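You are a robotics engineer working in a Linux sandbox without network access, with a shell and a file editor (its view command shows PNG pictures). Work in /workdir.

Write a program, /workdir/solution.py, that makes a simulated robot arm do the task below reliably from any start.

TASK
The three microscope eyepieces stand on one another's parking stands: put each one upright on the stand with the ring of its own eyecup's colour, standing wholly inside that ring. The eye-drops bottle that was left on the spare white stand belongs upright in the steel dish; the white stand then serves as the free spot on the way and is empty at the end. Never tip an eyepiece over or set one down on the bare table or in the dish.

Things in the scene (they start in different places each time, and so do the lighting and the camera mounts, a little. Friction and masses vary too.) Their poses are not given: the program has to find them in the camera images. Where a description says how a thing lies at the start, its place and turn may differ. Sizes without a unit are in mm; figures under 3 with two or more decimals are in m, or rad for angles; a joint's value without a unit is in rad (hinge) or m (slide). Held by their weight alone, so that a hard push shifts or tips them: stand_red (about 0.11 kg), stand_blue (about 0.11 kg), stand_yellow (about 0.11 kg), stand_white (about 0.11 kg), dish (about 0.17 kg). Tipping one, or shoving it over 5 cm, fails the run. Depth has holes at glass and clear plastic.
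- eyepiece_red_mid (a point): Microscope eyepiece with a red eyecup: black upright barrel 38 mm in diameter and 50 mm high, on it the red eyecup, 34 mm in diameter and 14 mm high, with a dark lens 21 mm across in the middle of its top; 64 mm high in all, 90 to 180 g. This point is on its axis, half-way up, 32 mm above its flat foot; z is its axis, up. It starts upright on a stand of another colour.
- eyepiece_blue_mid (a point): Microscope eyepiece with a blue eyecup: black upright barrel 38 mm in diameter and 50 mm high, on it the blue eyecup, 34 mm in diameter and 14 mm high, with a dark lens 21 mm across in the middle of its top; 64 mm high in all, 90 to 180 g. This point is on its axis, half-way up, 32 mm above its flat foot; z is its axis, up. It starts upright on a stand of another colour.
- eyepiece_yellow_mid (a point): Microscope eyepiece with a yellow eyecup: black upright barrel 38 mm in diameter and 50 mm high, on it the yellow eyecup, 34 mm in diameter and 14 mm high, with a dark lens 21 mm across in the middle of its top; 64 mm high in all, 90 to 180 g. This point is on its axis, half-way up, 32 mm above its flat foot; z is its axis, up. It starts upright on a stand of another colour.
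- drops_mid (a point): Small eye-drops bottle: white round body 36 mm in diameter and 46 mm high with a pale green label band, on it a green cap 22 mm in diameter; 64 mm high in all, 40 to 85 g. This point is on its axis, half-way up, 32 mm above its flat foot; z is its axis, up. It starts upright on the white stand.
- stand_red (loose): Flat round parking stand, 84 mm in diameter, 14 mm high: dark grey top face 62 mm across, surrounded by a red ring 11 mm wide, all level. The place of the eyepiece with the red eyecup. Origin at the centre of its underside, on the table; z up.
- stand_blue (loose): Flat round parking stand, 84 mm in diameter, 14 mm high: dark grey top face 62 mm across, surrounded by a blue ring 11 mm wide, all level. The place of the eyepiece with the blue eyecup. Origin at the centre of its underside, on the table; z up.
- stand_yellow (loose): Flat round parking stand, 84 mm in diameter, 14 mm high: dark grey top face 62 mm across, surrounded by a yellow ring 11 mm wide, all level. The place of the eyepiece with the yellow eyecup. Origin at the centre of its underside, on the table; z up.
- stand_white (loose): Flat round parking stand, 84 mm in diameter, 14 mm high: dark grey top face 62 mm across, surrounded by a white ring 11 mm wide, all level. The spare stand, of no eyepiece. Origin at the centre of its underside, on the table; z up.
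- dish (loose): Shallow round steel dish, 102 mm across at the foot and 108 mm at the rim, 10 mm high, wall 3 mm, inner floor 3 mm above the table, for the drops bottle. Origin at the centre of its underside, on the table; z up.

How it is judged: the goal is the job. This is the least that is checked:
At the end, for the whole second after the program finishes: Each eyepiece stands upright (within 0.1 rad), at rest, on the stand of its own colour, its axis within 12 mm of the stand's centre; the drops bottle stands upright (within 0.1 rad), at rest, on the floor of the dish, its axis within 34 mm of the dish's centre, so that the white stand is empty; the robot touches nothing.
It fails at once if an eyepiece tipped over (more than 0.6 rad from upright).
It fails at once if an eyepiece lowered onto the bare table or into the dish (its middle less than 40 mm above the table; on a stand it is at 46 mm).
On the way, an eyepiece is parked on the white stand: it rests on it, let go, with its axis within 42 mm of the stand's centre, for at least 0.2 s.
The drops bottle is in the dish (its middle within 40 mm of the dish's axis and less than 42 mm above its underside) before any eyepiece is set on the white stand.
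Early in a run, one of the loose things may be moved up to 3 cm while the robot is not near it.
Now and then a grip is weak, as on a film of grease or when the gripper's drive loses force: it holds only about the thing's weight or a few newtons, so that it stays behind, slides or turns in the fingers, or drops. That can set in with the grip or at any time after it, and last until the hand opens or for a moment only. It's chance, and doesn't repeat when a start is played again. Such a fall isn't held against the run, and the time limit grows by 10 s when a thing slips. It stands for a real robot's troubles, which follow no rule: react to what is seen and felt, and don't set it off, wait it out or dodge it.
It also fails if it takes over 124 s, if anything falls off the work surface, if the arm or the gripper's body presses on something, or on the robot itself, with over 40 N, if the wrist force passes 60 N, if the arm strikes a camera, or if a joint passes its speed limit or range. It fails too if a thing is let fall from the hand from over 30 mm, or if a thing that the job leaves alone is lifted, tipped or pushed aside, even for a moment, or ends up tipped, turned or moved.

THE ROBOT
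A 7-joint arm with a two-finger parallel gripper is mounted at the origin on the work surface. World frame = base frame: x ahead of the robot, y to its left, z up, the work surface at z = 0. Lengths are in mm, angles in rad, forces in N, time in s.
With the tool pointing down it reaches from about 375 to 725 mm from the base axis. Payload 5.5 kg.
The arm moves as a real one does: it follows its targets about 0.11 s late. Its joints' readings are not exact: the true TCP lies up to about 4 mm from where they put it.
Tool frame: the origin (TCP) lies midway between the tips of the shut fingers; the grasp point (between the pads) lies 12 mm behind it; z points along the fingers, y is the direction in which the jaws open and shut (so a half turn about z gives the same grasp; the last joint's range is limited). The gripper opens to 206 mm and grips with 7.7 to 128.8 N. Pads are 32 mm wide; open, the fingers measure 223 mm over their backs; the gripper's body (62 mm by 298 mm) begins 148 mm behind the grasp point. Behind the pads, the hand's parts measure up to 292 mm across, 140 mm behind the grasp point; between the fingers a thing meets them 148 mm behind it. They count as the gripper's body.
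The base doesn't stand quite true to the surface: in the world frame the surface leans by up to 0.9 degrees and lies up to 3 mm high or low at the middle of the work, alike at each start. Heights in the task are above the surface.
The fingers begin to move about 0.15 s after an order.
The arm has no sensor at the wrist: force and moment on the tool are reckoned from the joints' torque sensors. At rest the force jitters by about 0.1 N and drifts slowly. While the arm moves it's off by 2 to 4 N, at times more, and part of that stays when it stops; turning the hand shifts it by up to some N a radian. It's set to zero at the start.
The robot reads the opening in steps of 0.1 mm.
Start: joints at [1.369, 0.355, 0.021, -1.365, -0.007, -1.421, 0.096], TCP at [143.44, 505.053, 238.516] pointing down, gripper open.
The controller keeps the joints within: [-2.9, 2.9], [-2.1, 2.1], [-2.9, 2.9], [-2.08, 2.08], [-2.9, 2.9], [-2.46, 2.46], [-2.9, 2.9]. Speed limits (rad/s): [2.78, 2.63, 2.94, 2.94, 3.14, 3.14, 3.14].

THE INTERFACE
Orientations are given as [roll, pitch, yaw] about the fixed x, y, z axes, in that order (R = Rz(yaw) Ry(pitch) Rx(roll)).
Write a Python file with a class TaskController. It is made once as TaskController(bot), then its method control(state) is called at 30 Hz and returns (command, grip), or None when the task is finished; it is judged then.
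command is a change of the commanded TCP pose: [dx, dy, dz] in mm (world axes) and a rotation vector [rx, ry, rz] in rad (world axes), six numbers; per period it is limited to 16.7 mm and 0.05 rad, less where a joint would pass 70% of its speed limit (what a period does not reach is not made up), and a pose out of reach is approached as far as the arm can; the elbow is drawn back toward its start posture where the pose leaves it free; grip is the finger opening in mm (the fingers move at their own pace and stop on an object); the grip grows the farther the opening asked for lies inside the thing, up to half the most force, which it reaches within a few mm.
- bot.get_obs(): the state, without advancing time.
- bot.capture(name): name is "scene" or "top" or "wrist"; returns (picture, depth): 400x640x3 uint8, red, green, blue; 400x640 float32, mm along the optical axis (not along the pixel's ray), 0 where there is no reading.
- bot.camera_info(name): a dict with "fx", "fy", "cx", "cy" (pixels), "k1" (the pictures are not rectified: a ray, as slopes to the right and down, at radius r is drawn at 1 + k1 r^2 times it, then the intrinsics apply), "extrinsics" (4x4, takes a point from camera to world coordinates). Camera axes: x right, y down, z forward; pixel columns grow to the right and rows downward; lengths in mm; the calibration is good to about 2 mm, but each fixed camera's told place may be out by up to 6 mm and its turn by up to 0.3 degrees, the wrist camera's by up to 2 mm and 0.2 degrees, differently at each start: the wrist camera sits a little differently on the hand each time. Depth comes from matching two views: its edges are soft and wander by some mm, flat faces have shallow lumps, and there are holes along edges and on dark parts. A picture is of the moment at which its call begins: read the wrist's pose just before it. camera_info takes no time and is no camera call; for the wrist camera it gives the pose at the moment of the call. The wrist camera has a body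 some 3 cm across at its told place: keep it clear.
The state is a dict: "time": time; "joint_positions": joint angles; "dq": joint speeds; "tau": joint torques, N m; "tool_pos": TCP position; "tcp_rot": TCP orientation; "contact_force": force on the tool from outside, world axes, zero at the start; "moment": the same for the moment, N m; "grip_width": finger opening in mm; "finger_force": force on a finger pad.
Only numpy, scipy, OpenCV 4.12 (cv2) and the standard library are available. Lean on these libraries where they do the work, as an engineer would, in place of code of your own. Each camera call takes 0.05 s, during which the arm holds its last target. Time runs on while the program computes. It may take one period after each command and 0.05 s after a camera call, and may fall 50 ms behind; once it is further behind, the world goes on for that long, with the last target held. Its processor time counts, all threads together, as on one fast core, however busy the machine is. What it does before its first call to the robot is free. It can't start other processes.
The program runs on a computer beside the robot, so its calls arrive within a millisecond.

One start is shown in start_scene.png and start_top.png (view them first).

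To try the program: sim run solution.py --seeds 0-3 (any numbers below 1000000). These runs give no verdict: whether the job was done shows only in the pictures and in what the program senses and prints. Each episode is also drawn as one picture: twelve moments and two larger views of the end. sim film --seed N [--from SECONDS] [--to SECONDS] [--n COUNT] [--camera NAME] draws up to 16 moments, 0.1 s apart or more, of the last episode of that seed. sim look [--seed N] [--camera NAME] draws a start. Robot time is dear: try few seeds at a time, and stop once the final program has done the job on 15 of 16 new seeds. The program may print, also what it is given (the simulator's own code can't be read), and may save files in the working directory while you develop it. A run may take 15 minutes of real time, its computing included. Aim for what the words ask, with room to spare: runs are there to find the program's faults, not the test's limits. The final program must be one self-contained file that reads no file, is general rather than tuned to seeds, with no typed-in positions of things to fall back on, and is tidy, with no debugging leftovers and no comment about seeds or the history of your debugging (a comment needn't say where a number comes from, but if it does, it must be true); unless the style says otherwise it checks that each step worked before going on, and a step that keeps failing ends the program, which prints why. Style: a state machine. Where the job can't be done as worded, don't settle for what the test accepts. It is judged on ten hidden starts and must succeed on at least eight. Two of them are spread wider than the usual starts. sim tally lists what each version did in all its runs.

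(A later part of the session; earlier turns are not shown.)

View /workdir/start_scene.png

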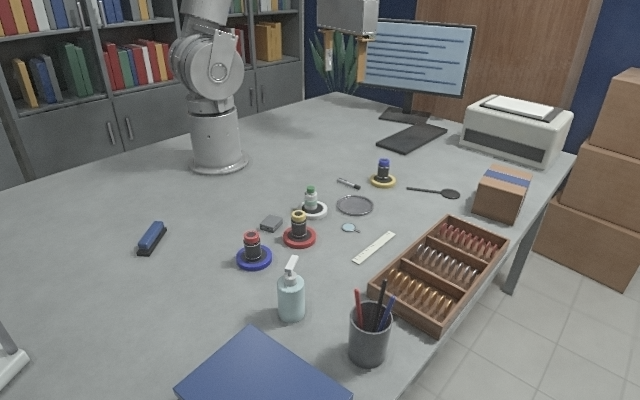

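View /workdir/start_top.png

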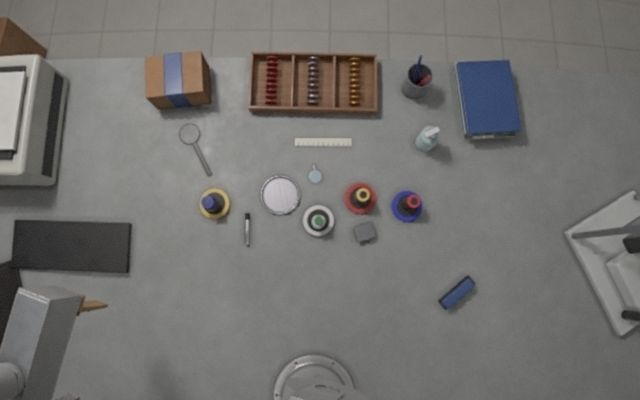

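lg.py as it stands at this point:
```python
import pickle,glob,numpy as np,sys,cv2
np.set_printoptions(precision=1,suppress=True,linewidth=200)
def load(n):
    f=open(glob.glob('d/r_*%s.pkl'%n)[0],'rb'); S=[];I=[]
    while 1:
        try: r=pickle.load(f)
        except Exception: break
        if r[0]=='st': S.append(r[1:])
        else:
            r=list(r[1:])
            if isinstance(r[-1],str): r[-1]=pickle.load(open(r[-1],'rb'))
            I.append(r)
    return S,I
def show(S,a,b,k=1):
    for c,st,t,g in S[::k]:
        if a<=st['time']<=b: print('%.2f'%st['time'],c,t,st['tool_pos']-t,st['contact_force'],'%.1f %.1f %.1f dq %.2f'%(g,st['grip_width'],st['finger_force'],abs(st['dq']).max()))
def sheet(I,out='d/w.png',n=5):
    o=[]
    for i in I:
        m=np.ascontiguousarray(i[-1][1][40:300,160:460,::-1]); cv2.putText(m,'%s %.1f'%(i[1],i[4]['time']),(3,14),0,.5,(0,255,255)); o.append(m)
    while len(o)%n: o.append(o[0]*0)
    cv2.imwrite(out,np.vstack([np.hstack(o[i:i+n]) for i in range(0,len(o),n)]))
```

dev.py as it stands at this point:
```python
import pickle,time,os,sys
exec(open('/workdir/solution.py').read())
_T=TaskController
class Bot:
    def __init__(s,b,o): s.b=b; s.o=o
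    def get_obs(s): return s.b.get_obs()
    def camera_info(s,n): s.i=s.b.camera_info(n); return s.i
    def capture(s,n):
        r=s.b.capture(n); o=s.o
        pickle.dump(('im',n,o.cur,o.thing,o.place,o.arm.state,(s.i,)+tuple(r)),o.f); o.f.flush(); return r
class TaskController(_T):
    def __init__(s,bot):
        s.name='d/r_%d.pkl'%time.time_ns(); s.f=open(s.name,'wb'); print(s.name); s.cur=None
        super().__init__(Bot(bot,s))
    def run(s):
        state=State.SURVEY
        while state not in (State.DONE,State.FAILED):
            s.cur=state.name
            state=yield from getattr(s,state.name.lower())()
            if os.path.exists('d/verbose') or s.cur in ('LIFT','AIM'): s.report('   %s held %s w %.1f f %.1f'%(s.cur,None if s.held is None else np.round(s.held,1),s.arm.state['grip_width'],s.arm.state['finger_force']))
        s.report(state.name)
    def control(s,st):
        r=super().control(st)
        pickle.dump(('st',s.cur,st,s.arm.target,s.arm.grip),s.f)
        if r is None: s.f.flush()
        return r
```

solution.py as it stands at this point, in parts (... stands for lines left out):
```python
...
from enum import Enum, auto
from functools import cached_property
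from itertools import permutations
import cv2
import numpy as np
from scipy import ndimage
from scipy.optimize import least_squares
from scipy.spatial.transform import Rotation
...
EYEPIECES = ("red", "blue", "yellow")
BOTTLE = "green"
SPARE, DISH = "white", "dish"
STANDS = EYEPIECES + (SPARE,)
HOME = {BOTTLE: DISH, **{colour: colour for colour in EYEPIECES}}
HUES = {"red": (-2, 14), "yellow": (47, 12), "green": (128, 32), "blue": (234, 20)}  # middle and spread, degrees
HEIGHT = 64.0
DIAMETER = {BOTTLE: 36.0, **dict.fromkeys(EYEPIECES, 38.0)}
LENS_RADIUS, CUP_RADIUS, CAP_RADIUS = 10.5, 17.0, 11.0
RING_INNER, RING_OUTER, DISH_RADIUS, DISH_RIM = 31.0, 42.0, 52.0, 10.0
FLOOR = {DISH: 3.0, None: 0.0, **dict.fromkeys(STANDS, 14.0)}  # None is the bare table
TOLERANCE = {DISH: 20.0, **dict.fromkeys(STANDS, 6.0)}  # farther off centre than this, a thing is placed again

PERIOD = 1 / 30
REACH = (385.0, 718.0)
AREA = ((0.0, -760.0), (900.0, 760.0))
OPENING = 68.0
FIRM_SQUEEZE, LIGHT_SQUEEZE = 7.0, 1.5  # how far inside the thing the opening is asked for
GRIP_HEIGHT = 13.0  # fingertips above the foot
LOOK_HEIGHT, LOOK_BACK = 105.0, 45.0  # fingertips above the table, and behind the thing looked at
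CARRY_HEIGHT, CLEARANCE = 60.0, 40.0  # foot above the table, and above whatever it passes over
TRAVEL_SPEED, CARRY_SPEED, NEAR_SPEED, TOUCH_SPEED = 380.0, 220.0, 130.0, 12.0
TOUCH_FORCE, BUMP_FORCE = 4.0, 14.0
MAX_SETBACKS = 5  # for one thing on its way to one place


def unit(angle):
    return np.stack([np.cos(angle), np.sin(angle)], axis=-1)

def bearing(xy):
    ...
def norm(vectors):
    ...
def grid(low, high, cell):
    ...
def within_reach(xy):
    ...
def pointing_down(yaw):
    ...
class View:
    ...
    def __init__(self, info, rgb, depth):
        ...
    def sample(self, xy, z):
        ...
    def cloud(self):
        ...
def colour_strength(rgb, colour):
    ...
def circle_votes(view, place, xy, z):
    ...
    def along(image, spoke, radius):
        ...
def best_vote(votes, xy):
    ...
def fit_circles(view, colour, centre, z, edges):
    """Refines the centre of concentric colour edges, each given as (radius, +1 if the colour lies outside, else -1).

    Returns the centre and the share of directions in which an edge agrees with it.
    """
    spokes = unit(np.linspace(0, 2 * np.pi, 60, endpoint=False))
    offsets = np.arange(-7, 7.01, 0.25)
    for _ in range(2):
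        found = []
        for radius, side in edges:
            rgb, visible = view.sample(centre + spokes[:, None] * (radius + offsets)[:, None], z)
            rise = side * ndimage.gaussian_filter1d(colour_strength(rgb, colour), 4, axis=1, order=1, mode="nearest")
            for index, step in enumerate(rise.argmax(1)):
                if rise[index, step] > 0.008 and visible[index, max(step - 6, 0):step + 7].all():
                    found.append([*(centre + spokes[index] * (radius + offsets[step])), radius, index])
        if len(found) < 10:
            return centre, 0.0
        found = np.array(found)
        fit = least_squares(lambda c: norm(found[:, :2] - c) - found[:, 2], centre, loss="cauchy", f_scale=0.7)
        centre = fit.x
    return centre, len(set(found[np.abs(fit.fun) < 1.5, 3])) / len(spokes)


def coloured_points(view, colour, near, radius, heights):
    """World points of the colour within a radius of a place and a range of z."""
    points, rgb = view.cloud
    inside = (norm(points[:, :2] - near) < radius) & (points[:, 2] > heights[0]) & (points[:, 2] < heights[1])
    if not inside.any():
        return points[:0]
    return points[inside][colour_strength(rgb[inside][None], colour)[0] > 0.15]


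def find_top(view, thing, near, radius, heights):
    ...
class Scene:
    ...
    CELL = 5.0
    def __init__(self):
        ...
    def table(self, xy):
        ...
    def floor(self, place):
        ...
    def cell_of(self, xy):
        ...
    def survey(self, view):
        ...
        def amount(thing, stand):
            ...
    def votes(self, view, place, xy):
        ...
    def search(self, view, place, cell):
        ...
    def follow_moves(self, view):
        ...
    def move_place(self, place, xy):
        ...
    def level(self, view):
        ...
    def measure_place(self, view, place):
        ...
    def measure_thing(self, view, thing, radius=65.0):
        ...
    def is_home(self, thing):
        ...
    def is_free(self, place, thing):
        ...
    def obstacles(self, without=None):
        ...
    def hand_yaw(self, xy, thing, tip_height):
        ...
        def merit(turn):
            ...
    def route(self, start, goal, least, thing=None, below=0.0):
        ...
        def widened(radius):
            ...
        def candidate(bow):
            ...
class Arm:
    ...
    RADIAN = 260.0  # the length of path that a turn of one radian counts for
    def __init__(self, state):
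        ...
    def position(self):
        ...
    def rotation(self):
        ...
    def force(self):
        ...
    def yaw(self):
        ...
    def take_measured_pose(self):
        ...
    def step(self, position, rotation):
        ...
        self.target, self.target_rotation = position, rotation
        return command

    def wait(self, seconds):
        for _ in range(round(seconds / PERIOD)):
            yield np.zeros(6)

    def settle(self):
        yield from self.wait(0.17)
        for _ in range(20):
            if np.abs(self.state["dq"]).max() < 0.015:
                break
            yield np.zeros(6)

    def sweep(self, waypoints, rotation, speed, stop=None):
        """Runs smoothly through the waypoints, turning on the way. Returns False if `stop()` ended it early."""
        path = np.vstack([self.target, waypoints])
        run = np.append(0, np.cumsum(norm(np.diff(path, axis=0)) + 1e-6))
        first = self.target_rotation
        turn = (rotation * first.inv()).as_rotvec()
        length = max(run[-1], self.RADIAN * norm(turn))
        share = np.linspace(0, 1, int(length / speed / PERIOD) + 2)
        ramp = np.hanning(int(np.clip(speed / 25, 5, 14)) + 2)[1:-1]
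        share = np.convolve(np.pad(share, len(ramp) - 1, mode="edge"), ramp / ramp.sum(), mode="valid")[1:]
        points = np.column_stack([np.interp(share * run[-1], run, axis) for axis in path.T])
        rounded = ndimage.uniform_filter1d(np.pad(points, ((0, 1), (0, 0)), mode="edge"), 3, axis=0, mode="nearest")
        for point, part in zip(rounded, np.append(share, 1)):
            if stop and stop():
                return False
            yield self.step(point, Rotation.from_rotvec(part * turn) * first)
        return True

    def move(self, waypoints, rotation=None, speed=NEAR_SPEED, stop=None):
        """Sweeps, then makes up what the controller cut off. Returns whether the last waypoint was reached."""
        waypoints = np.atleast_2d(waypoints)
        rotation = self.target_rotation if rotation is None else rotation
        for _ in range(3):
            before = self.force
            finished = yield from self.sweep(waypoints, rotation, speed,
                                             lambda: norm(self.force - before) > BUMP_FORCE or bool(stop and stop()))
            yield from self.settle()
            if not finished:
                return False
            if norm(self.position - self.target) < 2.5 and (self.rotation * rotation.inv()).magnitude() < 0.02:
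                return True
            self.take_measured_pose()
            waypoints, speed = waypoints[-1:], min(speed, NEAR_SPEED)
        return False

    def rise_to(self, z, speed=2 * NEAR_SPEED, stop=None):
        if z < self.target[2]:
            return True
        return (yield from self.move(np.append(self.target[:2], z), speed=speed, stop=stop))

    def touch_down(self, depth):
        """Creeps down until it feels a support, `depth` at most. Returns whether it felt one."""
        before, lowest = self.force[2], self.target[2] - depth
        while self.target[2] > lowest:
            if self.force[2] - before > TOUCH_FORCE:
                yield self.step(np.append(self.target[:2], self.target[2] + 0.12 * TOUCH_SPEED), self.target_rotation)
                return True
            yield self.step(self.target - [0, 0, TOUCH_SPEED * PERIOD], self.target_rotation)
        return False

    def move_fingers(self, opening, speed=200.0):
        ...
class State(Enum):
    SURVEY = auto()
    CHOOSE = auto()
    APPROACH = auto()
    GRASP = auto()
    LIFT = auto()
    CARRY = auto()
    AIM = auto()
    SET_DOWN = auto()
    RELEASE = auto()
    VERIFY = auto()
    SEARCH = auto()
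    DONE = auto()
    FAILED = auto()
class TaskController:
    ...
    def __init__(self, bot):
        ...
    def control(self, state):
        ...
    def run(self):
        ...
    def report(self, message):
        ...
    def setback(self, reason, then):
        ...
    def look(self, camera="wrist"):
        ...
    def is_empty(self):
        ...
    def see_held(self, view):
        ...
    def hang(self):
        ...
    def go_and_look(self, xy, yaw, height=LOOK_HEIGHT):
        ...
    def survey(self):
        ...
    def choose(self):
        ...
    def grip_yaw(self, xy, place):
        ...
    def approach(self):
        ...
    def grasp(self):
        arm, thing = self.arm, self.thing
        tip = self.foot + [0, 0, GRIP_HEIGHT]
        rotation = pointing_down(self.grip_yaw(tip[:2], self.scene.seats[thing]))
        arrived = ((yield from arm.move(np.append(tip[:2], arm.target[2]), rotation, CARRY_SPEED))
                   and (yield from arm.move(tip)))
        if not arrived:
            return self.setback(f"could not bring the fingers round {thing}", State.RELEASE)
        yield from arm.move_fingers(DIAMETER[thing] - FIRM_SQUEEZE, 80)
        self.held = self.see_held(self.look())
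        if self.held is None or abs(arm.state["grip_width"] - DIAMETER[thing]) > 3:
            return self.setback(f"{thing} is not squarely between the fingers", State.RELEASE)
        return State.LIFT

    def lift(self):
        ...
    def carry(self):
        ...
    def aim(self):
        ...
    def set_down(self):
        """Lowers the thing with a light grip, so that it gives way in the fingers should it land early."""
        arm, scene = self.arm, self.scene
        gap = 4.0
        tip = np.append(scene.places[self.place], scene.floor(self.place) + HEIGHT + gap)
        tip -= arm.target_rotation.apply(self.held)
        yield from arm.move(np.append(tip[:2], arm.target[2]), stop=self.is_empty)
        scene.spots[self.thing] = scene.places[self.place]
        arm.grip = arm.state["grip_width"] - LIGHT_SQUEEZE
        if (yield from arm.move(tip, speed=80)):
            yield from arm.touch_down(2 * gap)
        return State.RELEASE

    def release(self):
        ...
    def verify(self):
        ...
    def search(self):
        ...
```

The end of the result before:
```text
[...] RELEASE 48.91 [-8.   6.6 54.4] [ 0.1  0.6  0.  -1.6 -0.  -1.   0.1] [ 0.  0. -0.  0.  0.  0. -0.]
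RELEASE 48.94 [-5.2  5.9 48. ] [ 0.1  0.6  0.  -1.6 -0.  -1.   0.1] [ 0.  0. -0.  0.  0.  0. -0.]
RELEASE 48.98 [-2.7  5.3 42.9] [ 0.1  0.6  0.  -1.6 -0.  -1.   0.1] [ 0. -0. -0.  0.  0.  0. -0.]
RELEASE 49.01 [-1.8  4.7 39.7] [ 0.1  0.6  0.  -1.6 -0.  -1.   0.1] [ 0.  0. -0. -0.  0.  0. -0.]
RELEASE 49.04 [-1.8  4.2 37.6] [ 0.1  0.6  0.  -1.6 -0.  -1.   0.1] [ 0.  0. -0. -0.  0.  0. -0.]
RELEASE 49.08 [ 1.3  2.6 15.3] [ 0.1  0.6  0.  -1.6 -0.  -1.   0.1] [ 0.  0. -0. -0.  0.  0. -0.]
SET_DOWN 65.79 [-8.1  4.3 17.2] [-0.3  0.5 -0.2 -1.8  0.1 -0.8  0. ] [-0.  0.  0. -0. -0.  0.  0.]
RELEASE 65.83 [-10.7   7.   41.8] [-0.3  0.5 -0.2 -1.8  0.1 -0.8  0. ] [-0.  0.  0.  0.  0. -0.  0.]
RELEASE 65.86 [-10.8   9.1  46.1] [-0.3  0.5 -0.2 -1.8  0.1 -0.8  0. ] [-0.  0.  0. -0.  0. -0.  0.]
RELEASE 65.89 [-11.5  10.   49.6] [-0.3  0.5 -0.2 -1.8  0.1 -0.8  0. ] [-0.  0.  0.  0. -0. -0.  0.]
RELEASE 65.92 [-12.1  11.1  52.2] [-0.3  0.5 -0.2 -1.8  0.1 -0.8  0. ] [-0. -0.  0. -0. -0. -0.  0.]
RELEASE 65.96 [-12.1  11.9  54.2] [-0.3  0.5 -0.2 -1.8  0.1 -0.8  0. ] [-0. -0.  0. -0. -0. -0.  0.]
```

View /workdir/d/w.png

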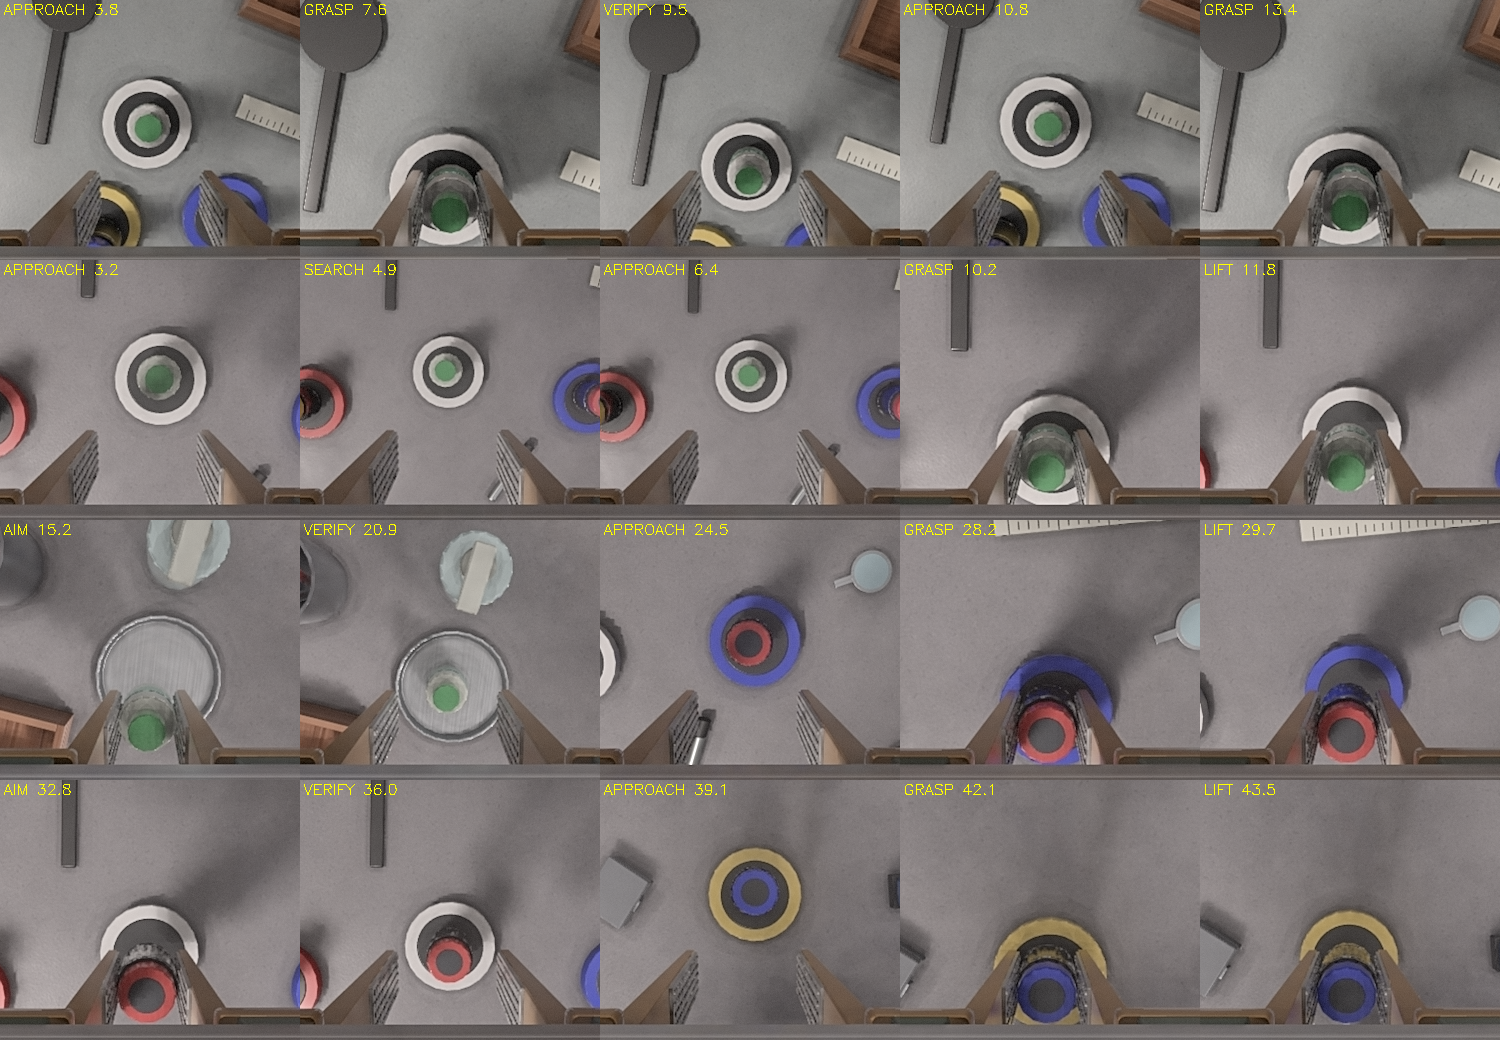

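```bash
cd /workdir; python3 - <<'E'
s=open('solution.py').read()
def rep(a,b):
    global s
    assert s.count(a)==1,(a,s.count(a)); s=s.replace(a,b)
rep("rise[index, step] > 0.008","rise[index, step] > 0.0035")
rep("colour)[0] > 0.15]","colour)[0] > (0.08 if colour == BOTTLE else 0.12)]")
rep("FIRM_SQUEEZE, LIGHT_SQUEEZE = 7.0, 1.5  # how far inside the thing the opening is asked for",
"FIRM_SQUEEZE, LIGHT_SQUEEZE = 7.0, 0.45  # how far inside the thing the opening is asked for\nPAD_STIFFNESS = 72.0  # N of finger force per mm that the pads give")
rep("380.0, 220.0, 130.0, 12.0","340.0, 220.0, 130.0, 8.0")
rep("TOUCH_FORCE, BUMP_FORCE = 4.0, 14.0","TOUCH_FORCE, BUMP_FORCE = 3.5, 16.0\nFINE, ROUGH = 1.8, 7.0  # how closely a motion must end at its target")
a=s.index("    def settle(self):"); b=s.index("    def sweep")
s=s[:a]+'''    def settle(self, tolerance):
        """Waits for the arm to come to rest at its target. Returns whether it did."""
        yield from self.wait(0.1)
        for _ in range(45):
            if (norm(self.position - self.target) < tolerance and np.abs(self.state["dq"]).max() < 0.04
                    and (self.rotation * self.target_rotation.inv()).magnitude() < 0.02):
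                return True
            yield np.zeros(6)
        return False

'''+s[b:]
rep('''        run = np.append(0, np.cumsum(norm(np.diff(path, axis=0)) + 1e-6))
        first''','''        radius = norm(path[:, :2])
        stretch = np.abs(np.diff(radius)) * np.clip((radius[1:] - 620) / 80, 0, 1.5)  # the elbow is fast far out
        run = np.append(0, np.cumsum(norm(np.diff(path, axis=0)) + stretch + 1e-6))
        first''')
rep("np.hanning(int(np.clip(speed / 25, 5, 14)) + 2)","np.hanning(int(np.clip(min(speed, 3 * length) / 14, 6, 18)) + 2)")
a=s.index("    def move(self"); b=s.index("    def rise_to")
s=s[:a]+'''    def move(self, waypoints, rotation=None, speed=NEAR_SPEED, stop=None, tolerance=ROUGH):
        """Sweeps, then makes up what the controller cut off. Returns whether the last waypoint was reached."""
        waypoints = np.atleast_2d(waypoints)
        rotation = self.target_rotation if rotation is None else rotation
        before = self.force

        def interrupted():
            return norm(self.force - before) > BUMP_FORCE or bool(stop and stop())

        for _ in range(2):
            if not (yield from self.sweep(waypoints, rotation, speed, interrupted)):
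                if norm(self.force - before) > BUMP_FORCE:
                    yield from self.back_off()
                yield from self.settle(ROUGH)
                return False
            if (yield from self.settle(tolerance)):
                return True
            self.take_measured_pose()
            waypoints, speed = waypoints[-1:], min(speed, NEAR_SPEED)
        return norm(self.position - waypoints[0]) < 2 * tolerance

    def back_off(self):
        """Takes the target back to where the arm is, so that it stops pressing."""
        start, end = self.target, self.position
        steps = int(norm(end - start) / 14) + 1
        for index in range(1, steps + 1):
            yield self.step(start + (end - start) * index / steps, self.target_rotation)

'''+s[b:]
rep('''        before, lowest = self.force[2], self.target[2] - depth
        while self.target[2] > lowest:
            if self.force[2] - before > TOUCH_FORCE:
                yield self.step(np.append(self.target[:2], self.target[2] + 0.12 * TOUCH_SPEED), self.target_rotation)
                return True
            yield self.step(self.target - [0, 0, TOUCH_SPEED * PERIOD], self.target_rotation)
        return False
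''','''        before, lowest = self.force[2], self.target[2] - depth
        while self.target[2] > lowest:
            if self.force[2] - before > TOUCH_FORCE:
                yield from self.back_off()
                return True
            yield self.step(self.target - [0, 0, TOUCH_SPEED * PERIOD], self.target_rotation)
        return False
''')
rep("rotation, CARRY_SPEED))\n                   and (yield from arm.move(tip)))","rotation, CARRY_SPEED))\n                   and (yield from arm.move(tip, tolerance=FINE)))")
rep('''        arm.grip = arm.state["grip_width"] - LIGHT_SQUEEZE
        if (yield from arm.move(tip, speed=80)):''','''        arm.grip = arm.state["grip_width"] + arm.state["finger_force"] / PAD_STIFFNESS - LIGHT_SQUEEZE
        if (yield from arm.move(tip, speed=70, tolerance=FINE)):''')
rep("gap = 4.0","gap = 5.0")
rep("speed=2 * NEAR_SPEED, stop=None","speed=1.4 * NEAR_SPEED, stop=None")
open('solution.py','w').write(s)
s=open('dev.py').read()
rep("pickle.dump(('im',n,o.cur,o.thing,o.place,o.arm.state,(s.i,)+tuple(r)),o.f)","fn='d/i_%d.pkl'%time.time_ns(); pickle.dump((s.i,)+tuple(r),open(fn,'wb')); pickle.dump(('im',n,o.cur,o.thing,o.place,o.arm.state,fn),o.f)")
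open('dev.py','w').write(s)
E
cat > t3.py <<'E'
from solution import *
from lg import *
import solution
f0=solution.fit_circles
def f(*a):
    r=f0(*a); print('   share %.2f'%r[1],end=''); return r
solution.fit_circles=f
for n in sys.argv[1:]:
  S,I=load(n)
  for c,cur,th,pl,st,d in I:
    if c!='wrist': continue
    v=View(*d); tip=st['tool_pos']; print(cur,th,round(st['time'],1),end='')
    t=find_top(v,th,tip[:2],90,(50,tip[2]+69)); P=coloured_points(v,th,tip[:2],90,(50,tip[2]+69))
    print('',len(P),t, None if t is None else Rotation.from_euler('xyz',st['tcp_rot']).inv().apply(t-tip))
E
python3 t3.py 6842 6540; df -h . | tail -1
```

```text
APPROACH green 3.8   share 1.00 145 [651.8 239.8  75.2] [40.8  0.5 36.8]
GRASP green 7.6   share 1.00 236 [653.4 239.   75.4] [  1.1   1.7 -50.8]
VERIFY green 9.5   share 1.00 136 [652.6 239.   75.3] [ 2.4  1.  24.4]
APPROACH green 10.8   share 1.00 155 [651.9 238.9  74.9] [43.2  0.3 27.7]
GRASP green 13.4   share 1.00 231 [654.4 238.4  76.4] [  2.4   1.7 -52.3]
VERIFY green 18.1   share 1.00 131 [654.2 239.   75.1] [ 8.2  0.4 25.3]
SEARCH green 20.2   share 1.00 87 [653.2 239.6  74.7] [ 45.9   0.2 131.9]
APPROACH green 21.0   share 1.00 90 [653.3 239.6  74.8] [ 44.3   2.1 130.5]
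GRASP green 24.5   share 1.00 244 [655.3 238.5  75.6] [  1.6   1.7 -52.9]
APPROACH green 3.2   share 1.00 115 [539.5 217.3  75.1] [48.5  8.6 29.1]
SEARCH green 4.9   share 1.00 87 [539.1 217.7  75.2] [ 50.1  -3.2 131.3]
APPROACH green 6.4   share 1.00 91 [539.2 217.6  75.1] [ 45.6   0.4 125.7]
GRASP green 10.2   share 1.00 262 [540.4 218.5  75.8] [  2.1  -0.1 -51.6]
LIFT green 11.8   share 1.00 260 [538.8 217.5 118.4] [  2.1  -0.1 -51.5]
AIM green 15.2   share 1.00 254 [ 714.  -196.9  125.9] [  2.    0.  -51.5]
VERIFY green 20.9   share 1.00 142 [ 713.6 -211.6   69.3] [ 1.7 -1.2 37.2]
APPROACH red 24.5   share 1.00 251 [572.5  50.6  77.2] [45.3  0.7 28.4]
GRASP red 28.2   share 1.00 437 [573.   51.   77.5] [ -0.   -0.2 -51.2]
LIFT red 29.7   share 1.00 468 [570.   50.6 120.5] [  0.1  -0.2 -51.2]
AIM red 32.8   share 1.00 454 [535.8 214.  122. ] [  0.1  -0.3 -51.2]
VERIFY red 36.0   share 1.00 255 [536.4 213.7  75.5] [ 0.8  1.  25.9]
APPROACH blue 39.1   share 1.00 260 [ 406.1 -231.    78.9] [53.8  5.3 23.9]
GRASP blue 42.1   share 1.00 368 [ 407.1 -230.9   79.5] [  0.2  -0.1 -51.4]
LIFT blue 43.5   share 1.00 392 [ 405.8 -230.7  124.4] [  0.   -0.1 -51.4]
AIM blue 46.4   share 1.00 530 [569.7  45.4 126.2] [ -0.2  -0.2 -51.4]
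VERIFY blue 50.3   share 1.00 264 [570.4  46.1  77.4] [ 0.2  1.  26.2]
APPROACH yellow 53.1   share 1.00 208 [440.7 357.8  73.4] [42.5  7.3 28.3]
GRASP yellow 56.8   share 1.00 392 [441.3 358.8  73.7] [  0.2  -0.2 -51. ]
LIFT yellow 58.3   share 1.00 413 [438.8 356.4 116.5] [  0.2  -0.2 -50.9]
AIM yellow 63.4   share 1.00 521 [ 401.5 -229.1  121.7] [  0.4  -0.2 -51. ]
VERIFY yellow 67.9   share 1.00 258 [ 401.6 -228.    79. ] [ 0.2 -1.3 26.9]
APPROACH red 70.5   share 1.00 236 [536.1 213.4  75.2] [44.1 -0.6 29.3]
GRASP red 74.2   share 1.00 459 [537.  213.4  75.7] [ -0.1  -0.3 -51.4]
LIFT red 75.8   share 1.00 461 [533.6 212.5 118.5] [ -0.2  -0.3 -51.3]
/dev/vda        252G  1.9G   80G   3% /
```

```bash
cd /workdir; rm -f d/r_*; sim run dev.py --seeds 0-3
```

```text
seed 0: ran (63.25 s, 0.37 s of it while the program computed)
  peaks (forces smoothed over 0.04 s; joint_speed as a share of its limit): {'wrist_N': 19.46, 'joint_speed': 0.38}
  printed:
    d/r_1799224843617332417.pkl
       0.5 s  green: white -> dish
       9.8 s     LIFT held [  1.    1.8 -51.8] w 35.1 f 64.4
      13.0 s     AIM held [  0.9   1.6 -51.7] w 35.1 f 64.4
      17.0 s  green stands on dish, 0.6 mm off centre
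      17.1 s  blue: yellow -> white
      23.7 s     LIFT held [ -0.    1.7 -51.2] w 37.1 f 64.4
      25.1 s     AIM held [ -0.1   1.7 -51.2] w 37.1 f 64.4
      28.7 s  blue stands on white, 0.1 mm off centre
      28.8 s  yellow: red -> yellow
      34.3 s     LIFT held [  0.3   1.7 -51.5] w 37.1 f 64.4
      37.0 s     AIM held [  0.3   1.7 -51.5] w 37.1 f 64.4
      40.5 s  yellow stands on yellow, 1.2 mm off centre
      40.6 s  red: blue -> red
      45.1 s     LIFT held [  0.8   1.8 -52. ] w 37.1 f 64.4
      47.2 s     AIM held [  0.9   1.7 -52. ] w 37.1 f 64.4
      50.9 s  red stands on red, 0.4 mm off centre
      51.0 s  blue: white -> blue
      56.9 s     LIFT held [  0.1   1.7 -50.6] w 37.1 f 64.4
      58.3 s     AIM held [  0.3   1.7 -50.7] w 37.1 f 64.4
      61.8 s  blue stands on blue, 0.9 mm off centre
      61.9 s  DONE
seed 1: ran (74.29 s, 0.38 s of it while the program computed)
  peaks (forces smoothed over 0.04 s; joint_speed as a share of its limit): {'wrist_N': 16.62, 'joint_speed': 0.45}
  printed:
    d/r_1799224843474115965.pkl
       0.5 s  green: white -> dish
       8.0 s     LIFT held [  1.2  -0.2 -51.6] w 35.1 f 64.4
      12.4 s     AIM held [  0.9  -0.1 -51.5] w 35.1 f 64.4
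      16.8 s  green stands on dish, 1.7 mm off centre
      16.9 s  red: blue -> white
      24.2 s     LIFT held [ -0.   -0.2 -50.9] w 37.1 f 64.4
      25.7 s     AIM held [ -0.   -0.3 -50.9] w 37.1 f 64.4
      29.2 s  red stands on white, 0.6 mm off centre
      29.3 s  blue: yellow -> blue
      37.4 s     LIFT held [  0.7  -0.1 -52.1] w 37.1 f 64.4
      39.8 s     AIM held [  0.4  -0.2 -52. ] w 37.1 f 64.4
      43.4 s  blue stands on blue, 0.6 mm off centre
      43.5 s  yellow: red -> yellow
      50.6 s     LIFT held [  0.3  -0.2 -50.6] w 37.1 f 64.4
      56.7 s     AIM held [  0.4  -0.2 -50.6] w 37.1 f 64.4
      60.3 s  yellow stands on yellow, 1.2 mm off centre
      60.4 s  red: white -> red
      67.8 s     LIFT held [  0.1  -0.3 -50.4] w 37.1 f 64.4
      69.3 s     AIM held [  0.2  -0.2 -50.5] w 37.1 f 64.4
      72.9 s  red stands on red, 1.3 mm off centre
      72.9 s  DONE
seed 2: ran (75.4 s, 0.38 s of it while the program computed)
  peaks (forces smoothed over 0.04 s; joint_speed as a share of its limit): {'wrist_N': 18.22, 'joint_speed': 0.34}
  printed:
    d/r_1799224843485011042.pkl
       0.5 s  green: white -> dish
      11.6 s     LIFT held [  2.3   1.7 -51.6] w 35.1 f 64.4
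      16.6 s     AIM held [  2.2   1.8 -51.7] w 35.1 f 64.4
      20.5 s  green stands on dish, 6.0 mm off centre
      20.6 s  blue: yellow -> white
      29.2 s     LIFT held [  0.7   1.6 -51.8] w 37.1 f 64.4
      31.0 s     AIM held [  0.5   1.6 -51.7] w 37.1 f 64.4
      34.6 s  blue stands on white, 0.7 mm off centre
      34.7 s  yellow: red -> yellow
      42.4 s     LIFT held [  0.1   1.6 -51.1] w 37.1 f 64.4
      44.6 s     AIM held [  0.2   1.5 -51.1] w 37.1 f 64.4
      48.3 s  yellow stands on yellow, 0.2 mm off centre
      48.4 s  red: blue -> red
      53.4 s     LIFT held [  0.5   1.6 -51.3] w 37.1 f 64.4
      56.3 s     AIM held [  0.5   1.6 -51.3] w 37.1 f 64.4
      59.8 s  red stands on red, 0.9 mm off centre
      59.8 s  blue: white -> blue
      68.3 s     LIFT held [  0.4   1.7 -51.5] w 37.1 f 64.4
      70.4 s     AIM held [  0.6   1.7 -51.5] w 37.1 f 64.4
      74.0 s  blue stands on blue, 0.4 mm off centre
      74.0 s  DONE
seed 3: ran (68.35 s, 0.37 s of it while the program computed)
  peaks (forces smoothed over 0.04 s; joint_speed as a share of its limit): {'wrist_N': 20.34, 'joint_speed': 0.39}
  printed:
    d/r_1799224843666359542.pkl
       0.5 s  green: white -> dish
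      10.0 s     LIFT held [  1.5   1.2 -51.1] w 35.1 f 64.4
      12.4 s     AIM held [  1.5   1.5 -51.1] w 35.1 f 64.4
      16.6 s  green stands on dish, 2.2 mm off centre
      16.6 s  blue: yellow -> white
      22.4 s     LIFT held [  0.7   1.3 -51.1] w 37.1 f 64.4
      23.7 s     AIM held [  0.5   1.2 -51. ] w 37.1 f 64.4
      27.3 s  blue stands on white, 0.5 mm off centre
      27.4 s  yellow: red -> yellow
      32.3 s     LIFT held [  0.2   1.1 -50.2] w 37.1 f 64.4
      34.3 s     AIM held [  0.4   1.2 -50.2] w 37.1 f 64.4
      37.9 s  yellow stands on yellow, 0.5 mm off centre
      38.0 s  red: blue -> red
      46.8 s     LIFT held [  0.5   1.1 -51. ] w 37.1 f 64.4
      50.0 s     AIM held [  0.5   1.1 -50.9] w 37.1 f 64.4
      53.7 s  red stands on red, 0.4 mm off centre
      53.8 s  blue: white -> blue
      58.4 s     LIFT held [  0.6   1.1 -51.1] w 37.1 f 64.4
      63.4 s     AIM held [  0.7   1.2 -51.1] w 37.1 f 64.4
      66.9 s  blue stands on blue, 0.9 mm off centre
      67.0 s  DONE
seed 0 drawn, picture: /workdir/pics/film_16_0.png
seed 1 drawn, picture: /workdir/pics/film_16_1.png
seed 2 drawn, picture: /workdir/pics/film_16_2.png
seed 3 drawn, picture: /workdir/pics/film_16_3.png
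4 run
```

View /workdir/pics/film_16_1.png

```bash
cd /workdir; cat > an.py <<'E'
from lg import *
import itertools
for f in sorted(glob.glob('d/r_*.pkl'))[-int(sys.argv[1]):]:
    S,I=load(f[-12:-4]); print(f[-12:-4],end=' ')
    for c,g in itertools.groupby(S,key=lambda r:r[0]):
        g=list(g); ff=np.array([r[1]['finger_force'] for r in g]); T=g[-1][1]['time']-g[0][1]['time']
        if c in('LIFT','CARRY') and ff.min()<50: print('\n   WEAK',c,round(g[int(ff.argmin())][1]['time'],1),ff.min(),(ff<50).sum())
        if c=='SET_DOWN': 
            F=np.array([r[1]['contact_force'][2] for r in g]); print('[f%.0f/%.0f Fz%.0f]'%(ff.min(),ff[-1],F[-3:].max()-F[-12]),end='')
        if c=='CARRY': print(' z%.0f T%.1f'%(max(r[2][2] for r in g),T),end='')
    print()
E
python3 an.py 4; python3 -c "
from lg import *
S,I=load('5965'); show(S,25.7,28,2); show(S,50.6,56.8,6)"
```

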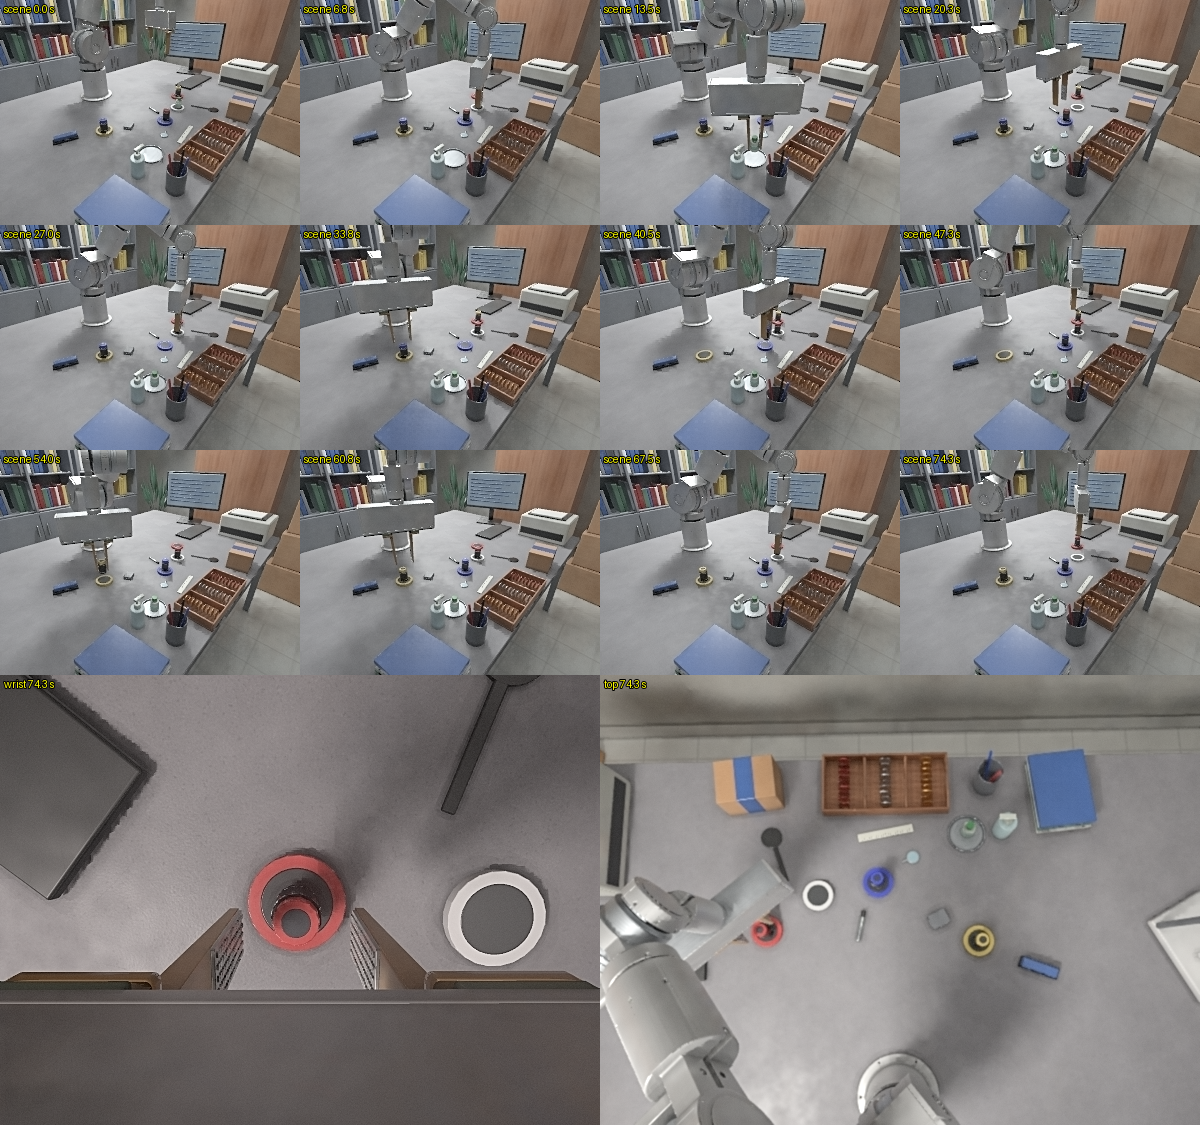

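```text
74115965  z72 T4.4[f9/9 Fz11] z72 T1.4[f9/9 Fz6] z73 T2.4[f9/9 Fz13] z71 T6.0[f9/9 Fz18] z71 T1.5[f9/9 Fz17]
85011042  z72 T5.0[f9/9 Fz6] z72 T1.8[f9/9 Fz11] z71 T2.3[f9/9 Fz12] z72 T2.9[f9/9 Fz9] z73 T2.1[f9/9 Fz13]
17332417  z129 T3.2[f9/9 Fz20] z70 T1.4[f9/9 Fz10] z72 T2.7[f9/9 Fz7] z72 T2.1[f9/9 Fz12] z71 T1.4[f9/9 Fz15]
66359542  z75 T2.4[f9/9 Fz8] z75 T1.2[f9/9 Fz19] z77 T1.9[f9/9 Fz13] z75 T3.2[f9/9 Fz13] z75 T5.0[f9/9 Fz14]
25.81 SET_DOWN [535.9 212.6  71.2] [0.7 0.1 0.2] [-2.1  0.8 -1.2] 31.0 37.1 64.4 dq 0.04
25.88 SET_DOWN [535.9 212.4  71.2] [ 0.9 -1.1  0.1] [-2.1  1.4 -1.2] 31.0 37.1 64.4 dq 0.04
25.94 SET_DOWN [535.9 212.4  71.2] [ 1.1 -1.7  0.1] [-2.1  1.3 -1.2] 31.0 37.1 64.4 dq 0.04
26.01 SET_DOWN [535.9 212.4  71.2] [ 0.9 -1.3  0.1] [-2.1  1.1 -1.3] 31.0 37.1 64.4 dq 0.03
26.07 SET_DOWN [535.9 212.4  70.9] [ 0.7 -0.8  0.4] [-2.   0.5 -1.4] 37.6 37.1 64.4 dq 0.03
26.14 SET_DOWN [535.9 212.4  69.1] [ 0.5 -0.4  2.2] [-2.3  0.4 -1.5] 37.6 37.1 64.4 dq 0.03
26.21 SET_DOWN [535.9 212.4  65.3] [ 0.1 -0.3  5.6] [-2.   0.9 -1.2] 37.6 37.1 64.4 dq 0.03
26.27 SET_DOWN [535.9 212.4  60.7] [-0.5 -0.5  9.1] [-2.9 -0.4 -0.5] 37.6 37.6 19.6 dq 0.05
26.34 SET_DOWN [535.9 212.4  56. ] [ 1.   0.2 11.3] [-1.8  0.5 -0.2] 37.6 37.8 9.5 dq 0.18
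26.41 SET_DOWN [535.9 212.4  51.3] [ 2.5  1.  11.5] [-1.8 -0.2 -0.2] 37.6 37.8 8.8 dq 0.18
26.48 SET_DOWN [535.9 212.4  46.7] [ 1.7  0.7 10.5] [-2.1 -0.  -0.5] 37.6 37.8 8.8 dq 0.17
26.54 SET_DOWN [535.9 212.4  42. ] [ 0.1 -0.   9.2] [-2.1 -0.9 -1.3] 37.6 37.8 8.8 dq 0.16
26.61 SET_DOWN [535.9 212.4  37.3] [-0.8 -0.4  8.5] [-2.3 -0.1 -0.7] 37.6 37.8 8.8 dq 0.16
26.68 SET_DOWN [535.9 212.4  32.9] [-0.8 -0.4  8.2] [-2.6 -0.7 -0.1] 37.6 37.8 8.8 dq 0.16
26.74 SET_DOWN [535.9 212.4  30. ] [-0.4 -0.2  6.7] [-2.4 -0.7  0.1] 37.6 37.8 8.8 dq 0.16
26.81 SET_DOWN [535.9 212.4  29.2] [-0.2 -0.1  3.5] [-2.1 -0.6  0.1] 37.6 37.8 8.8 dq 0.12
26.88 SET_DOWN [535.9 212.4  29.2] [-0.6 -0.3  0.5] [-2.2 -0.2 -0.6] 37.6 37.8 8.8 dq 0.05
26.94 SET_DOWN [535.9 212.4  29.2] [-1.  -0.4 -0.8] [-2.5 -0.5 -1.1] 37.6 37.8 8.8 dq 0.02
27.01 SET_DOWN [535.9 212.4  28.6] [-0.9 -0.4 -0.4] [-2.1 -0.2 -0.3] 37.6 37.8 8.8 dq 0.02
27.07 SET_DOWN [535.9 212.4  28.1] [-0.9 -0.4  0.2] [-2.3 -0.4 -0.3] 37.6 37.8 8.8 dq 0.02
27.14 SET_DOWN [535.9 212.4  27.6] [-0.6 -0.3  0.8] [-2.3 -0.7 -0.5] 37.6 37.8 8.8 dq 0.02
27.21 SET_DOWN [535.9 212.4  27. ] [-0.3 -0.2  1.3] [-2.4 -0.8 -0.6] 37.6 37.8 8.8 dq 0.02
27.27 SET_DOWN [535.9 212.4  26.5] [-0.2 -0.2  1.4] [-2.3 -0.6 -0.8] 37.6 37.8 8.8 dq 0.02
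27.34 SET_DOWN [535.9 212.4  26. ] [-0.2 -0.2  1.3] [-2.4 -0.6 -0.6] 37.6 37.8 8.8 dq 0.02
27.41 SET_DOWN [535.9 212.4  25.4] [-0.3 -0.2  1.1] [-2.6 -0.2 -0.9] 37.6 37.8 8.8 dq 0.02
27.48 SET_DOWN [535.9 212.4  24.9] [-0.3 -0.2  0.9] [-2.6 -0.6 -0.8] 37.6 37.8 8.8 dq 0.02
27.54 SET_DOWN [535.9 212.4  24.4] [-0.3 -0.1  0.9] [-2.6 -0.5 -0.8] 37.6 37.8 8.8 dq 0.02
27.61 SET_DOWN [535.7 212.3  24.7] [0. 0. 0.] [-3.8  0.3  6. ] 37.6 37.8 8.9 dq 0.02
27.68 RELEASE [535.7 212.3  24.7] [ 0.   0.  -0.2] [-4.4  0.8 16.5] 45.6 37.8 8.8 dq 0.02
27.74 RELEASE [535.7 212.3  24.7] [ 0.  -0.  -0.1] [-2.5  0.9 10.6] 53.6 37.8 8.8 dq 0.02
27.81 RELEASE [535.7 212.3  24.7] [-0.1 -0.1 -0.1] [-2.8 -0.2  0.5] 61.6 38.6 0.0 dq 0.01
27.88 RELEASE [535.7 212.3  24.7] [-0.2 -0.1 -0.2] [-2.5 -0.1  0.3] 68.0 44.3 0.0 dq 0.01
27.94 RELEASE [535.7 212.3  24.7] [-0.4 -0.2 -0.3] [-2.5  0.2  0.3] 68.0 51.7 0.0 dq 0.01
50.62 CARRY [440.7 357.8  68.4] [1.7 1.6 2.1] [-1.5 -1.2 -0.8] 31.0 37.1 64.4 dq 0.01
50.92 CARRY [435.8 350.5  68.3] [5.8 8.  1.8] [0.2 0.6 0.7] 31.0 37.1 64.4 dq 0.04
51.12 CARRY [416.9 321.3  68.4] [12.4 20.8 -2.9] [ 0.5  2.4 -2.3] 31.0 37.1 64.4 dq 0.45
51.33 CARRY [395.4 283.5  68.4] [11.1 22.5 -2.5] [-2.   0.8 -1.9] 31.0 37.1 64.4 dq 0.56
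51.52 CARRY [376.4 244.3  68.5] [ 8.9 23.3 -1.9] [-2.2 -0.3 -2.3] 31.0 37.1 64.4 dq 0.48
51.73 CARRY [360.4 203.7  68.6] [ 6.2 25.3 -1.7] [-1.4  1.5 -1.9] 31.0 37.1 64.4 dq 0.43
51.92 CARRY [350.3 162.3  68.8] [ 0.3 27.8 -1.6] [-2.4  1.5 -1.5] 31.0 37.1 64.4 dq 0.35
52.12 CARRY [365.2 121.7  69. ] [-16.5  27.2  -1.1] [-2.9  1.8 -2. ] 31.0 37.1 64.4 dq 0.41
52.33 CARRY [376.6  79.6  69.3] [-10.9  28.5   0.3] [-3.   0.  -1.6] 31.0 37.1 64.4 dq 0.45
52.52 CARRY [383.2  36.6  69.5] [-6.4 29.4  0. ] [-3.   1.1 -0.9] 31.0 37.1 64.4 dq 0.44
52.73 CARRY [384.9  -7.   69.7] [-1.8 30.   0. ] [-3.8  2.5 -1.4] 31.0 37.1 64.4 dq 0.45
52.92 CARRY [381.6 -50.4  69.9] [ 2.  30.   0.1] [-4.2  2.4 -1.5] 31.0 37.1 64.4 dq 0.46
53.12 CARRY [373.5 -93.2  70.1] [ 5.4 29.6  0.1] [-3.7  2.4 -1.5] 31.0 37.1 64.4 dq 0.46
53.33 CARRY [ 362.6 -135.    70.2] [ 6.7 29.   0.1] [-4.8  2.1 -0.6] 31.0 37.1 64.4 dq 0.47
53.52 CARRY [ 376.1 -175.9   70.5] [-14.   29.3  -0. ] [-7.4  3.2 -2. ] 31.0 37.1 64.4 dq 0.54
53.73 CARRY [ 392.6 -212.6   70.7] [-12.8  21.    1.4] [-5.3  1.8 -1.2] 31.0 37.1 64.4 dq 0.52
53.92 CARRY [ 400.1 -227.9   70.8] [-4.9  4.   1.2] [-4.6 -0.1 -0.9] 31.0 37.1 64.4 dq 0.30
54.12 CARRY [ 400.5 -228.6   70.8] [-0.4  0.2 -0.2] [-5.5  2.1 -1.2] 31.0 37.1 64.4 dq 0.12
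54.33 CARRY [ 400.5 -228.6   70.8] [ 0.8  1.4 -0.9] [-5.6  2.3 -1.9] 31.0 37.1 64.4 dq 0.09
54.52 CARRY [ 400.5 -228.6   70.8] [-0.8  1.3 -0.1] [-5.5  2.2 -2. ] 31.0 37.1 64.4 dq 0.09
54.73 CARRY [ 400.5 -228.6   70.8] [-1.3  1.   0. ] [-4.8  2.2 -2.3] 31.0 37.1 64.4 dq 0.08
54.92 CARRY [ 400.5 -228.6   70.8] [-0.4  0.4 -0. ] [-5.2  2.5 -2.7] 31.0 37.1 64.4 dq 0.07
55.12 CARRY [ 400.5 -228.6   70.8] [-0.1  0.2 -0. ] [-5.1  2.8 -2.6] 31.0 37.1 64.4 dq 0.07
55.33 CARRY [ 400.5 -228.6   70.8] [-0.   0.1 -0. ] [-5.1  2.9 -2.7] 31.0 37.1 64.4 dq 0.06
55.52 CARRY [ 400.5 -228.6   70.8] [ 0.   0.1 -0. ] [-5.1  3.  -2.6] 31.0 37.1 64.4 dq 0.06
55.73 CARRY [ 400.5 -228.6   70.8] [0. 0. 0.] [-5.2  3.  -2.7] 31.0 37.1 64.4 dq 0.06
55.92 CARRY [ 400.5 -228.6   70.8] [0. 0. 0.] [-5.2  3.1 -2.7] 31.0 37.1 64.4 dq 0.05
56.12 CARRY [ 400.5 -228.6   70.8] [ 0. -0.  0.] [-5.2  3.1 -2.7] 31.0 37.1 64.4 dq 0.05
56.33 CARRY [ 400.5 -228.6   70.8] [ 0. -0.  0.] [-5.2  3.1 -2.7] 31.0 37.1 64.4 dq 0.05
56.52 CARRY [ 400.5 -228.6   70.8] [ 0. -0.  0.] [-5.2  3.1 -2.8] 31.0 37.1 64.4 dq 0.04
56.77 SET_DOWN [ 400.1 -228.6   70.8] [0.4 0.  0. ] [-5.1  3.1 -2.6] 31.0 37.1 64.4 dq 0.02
```

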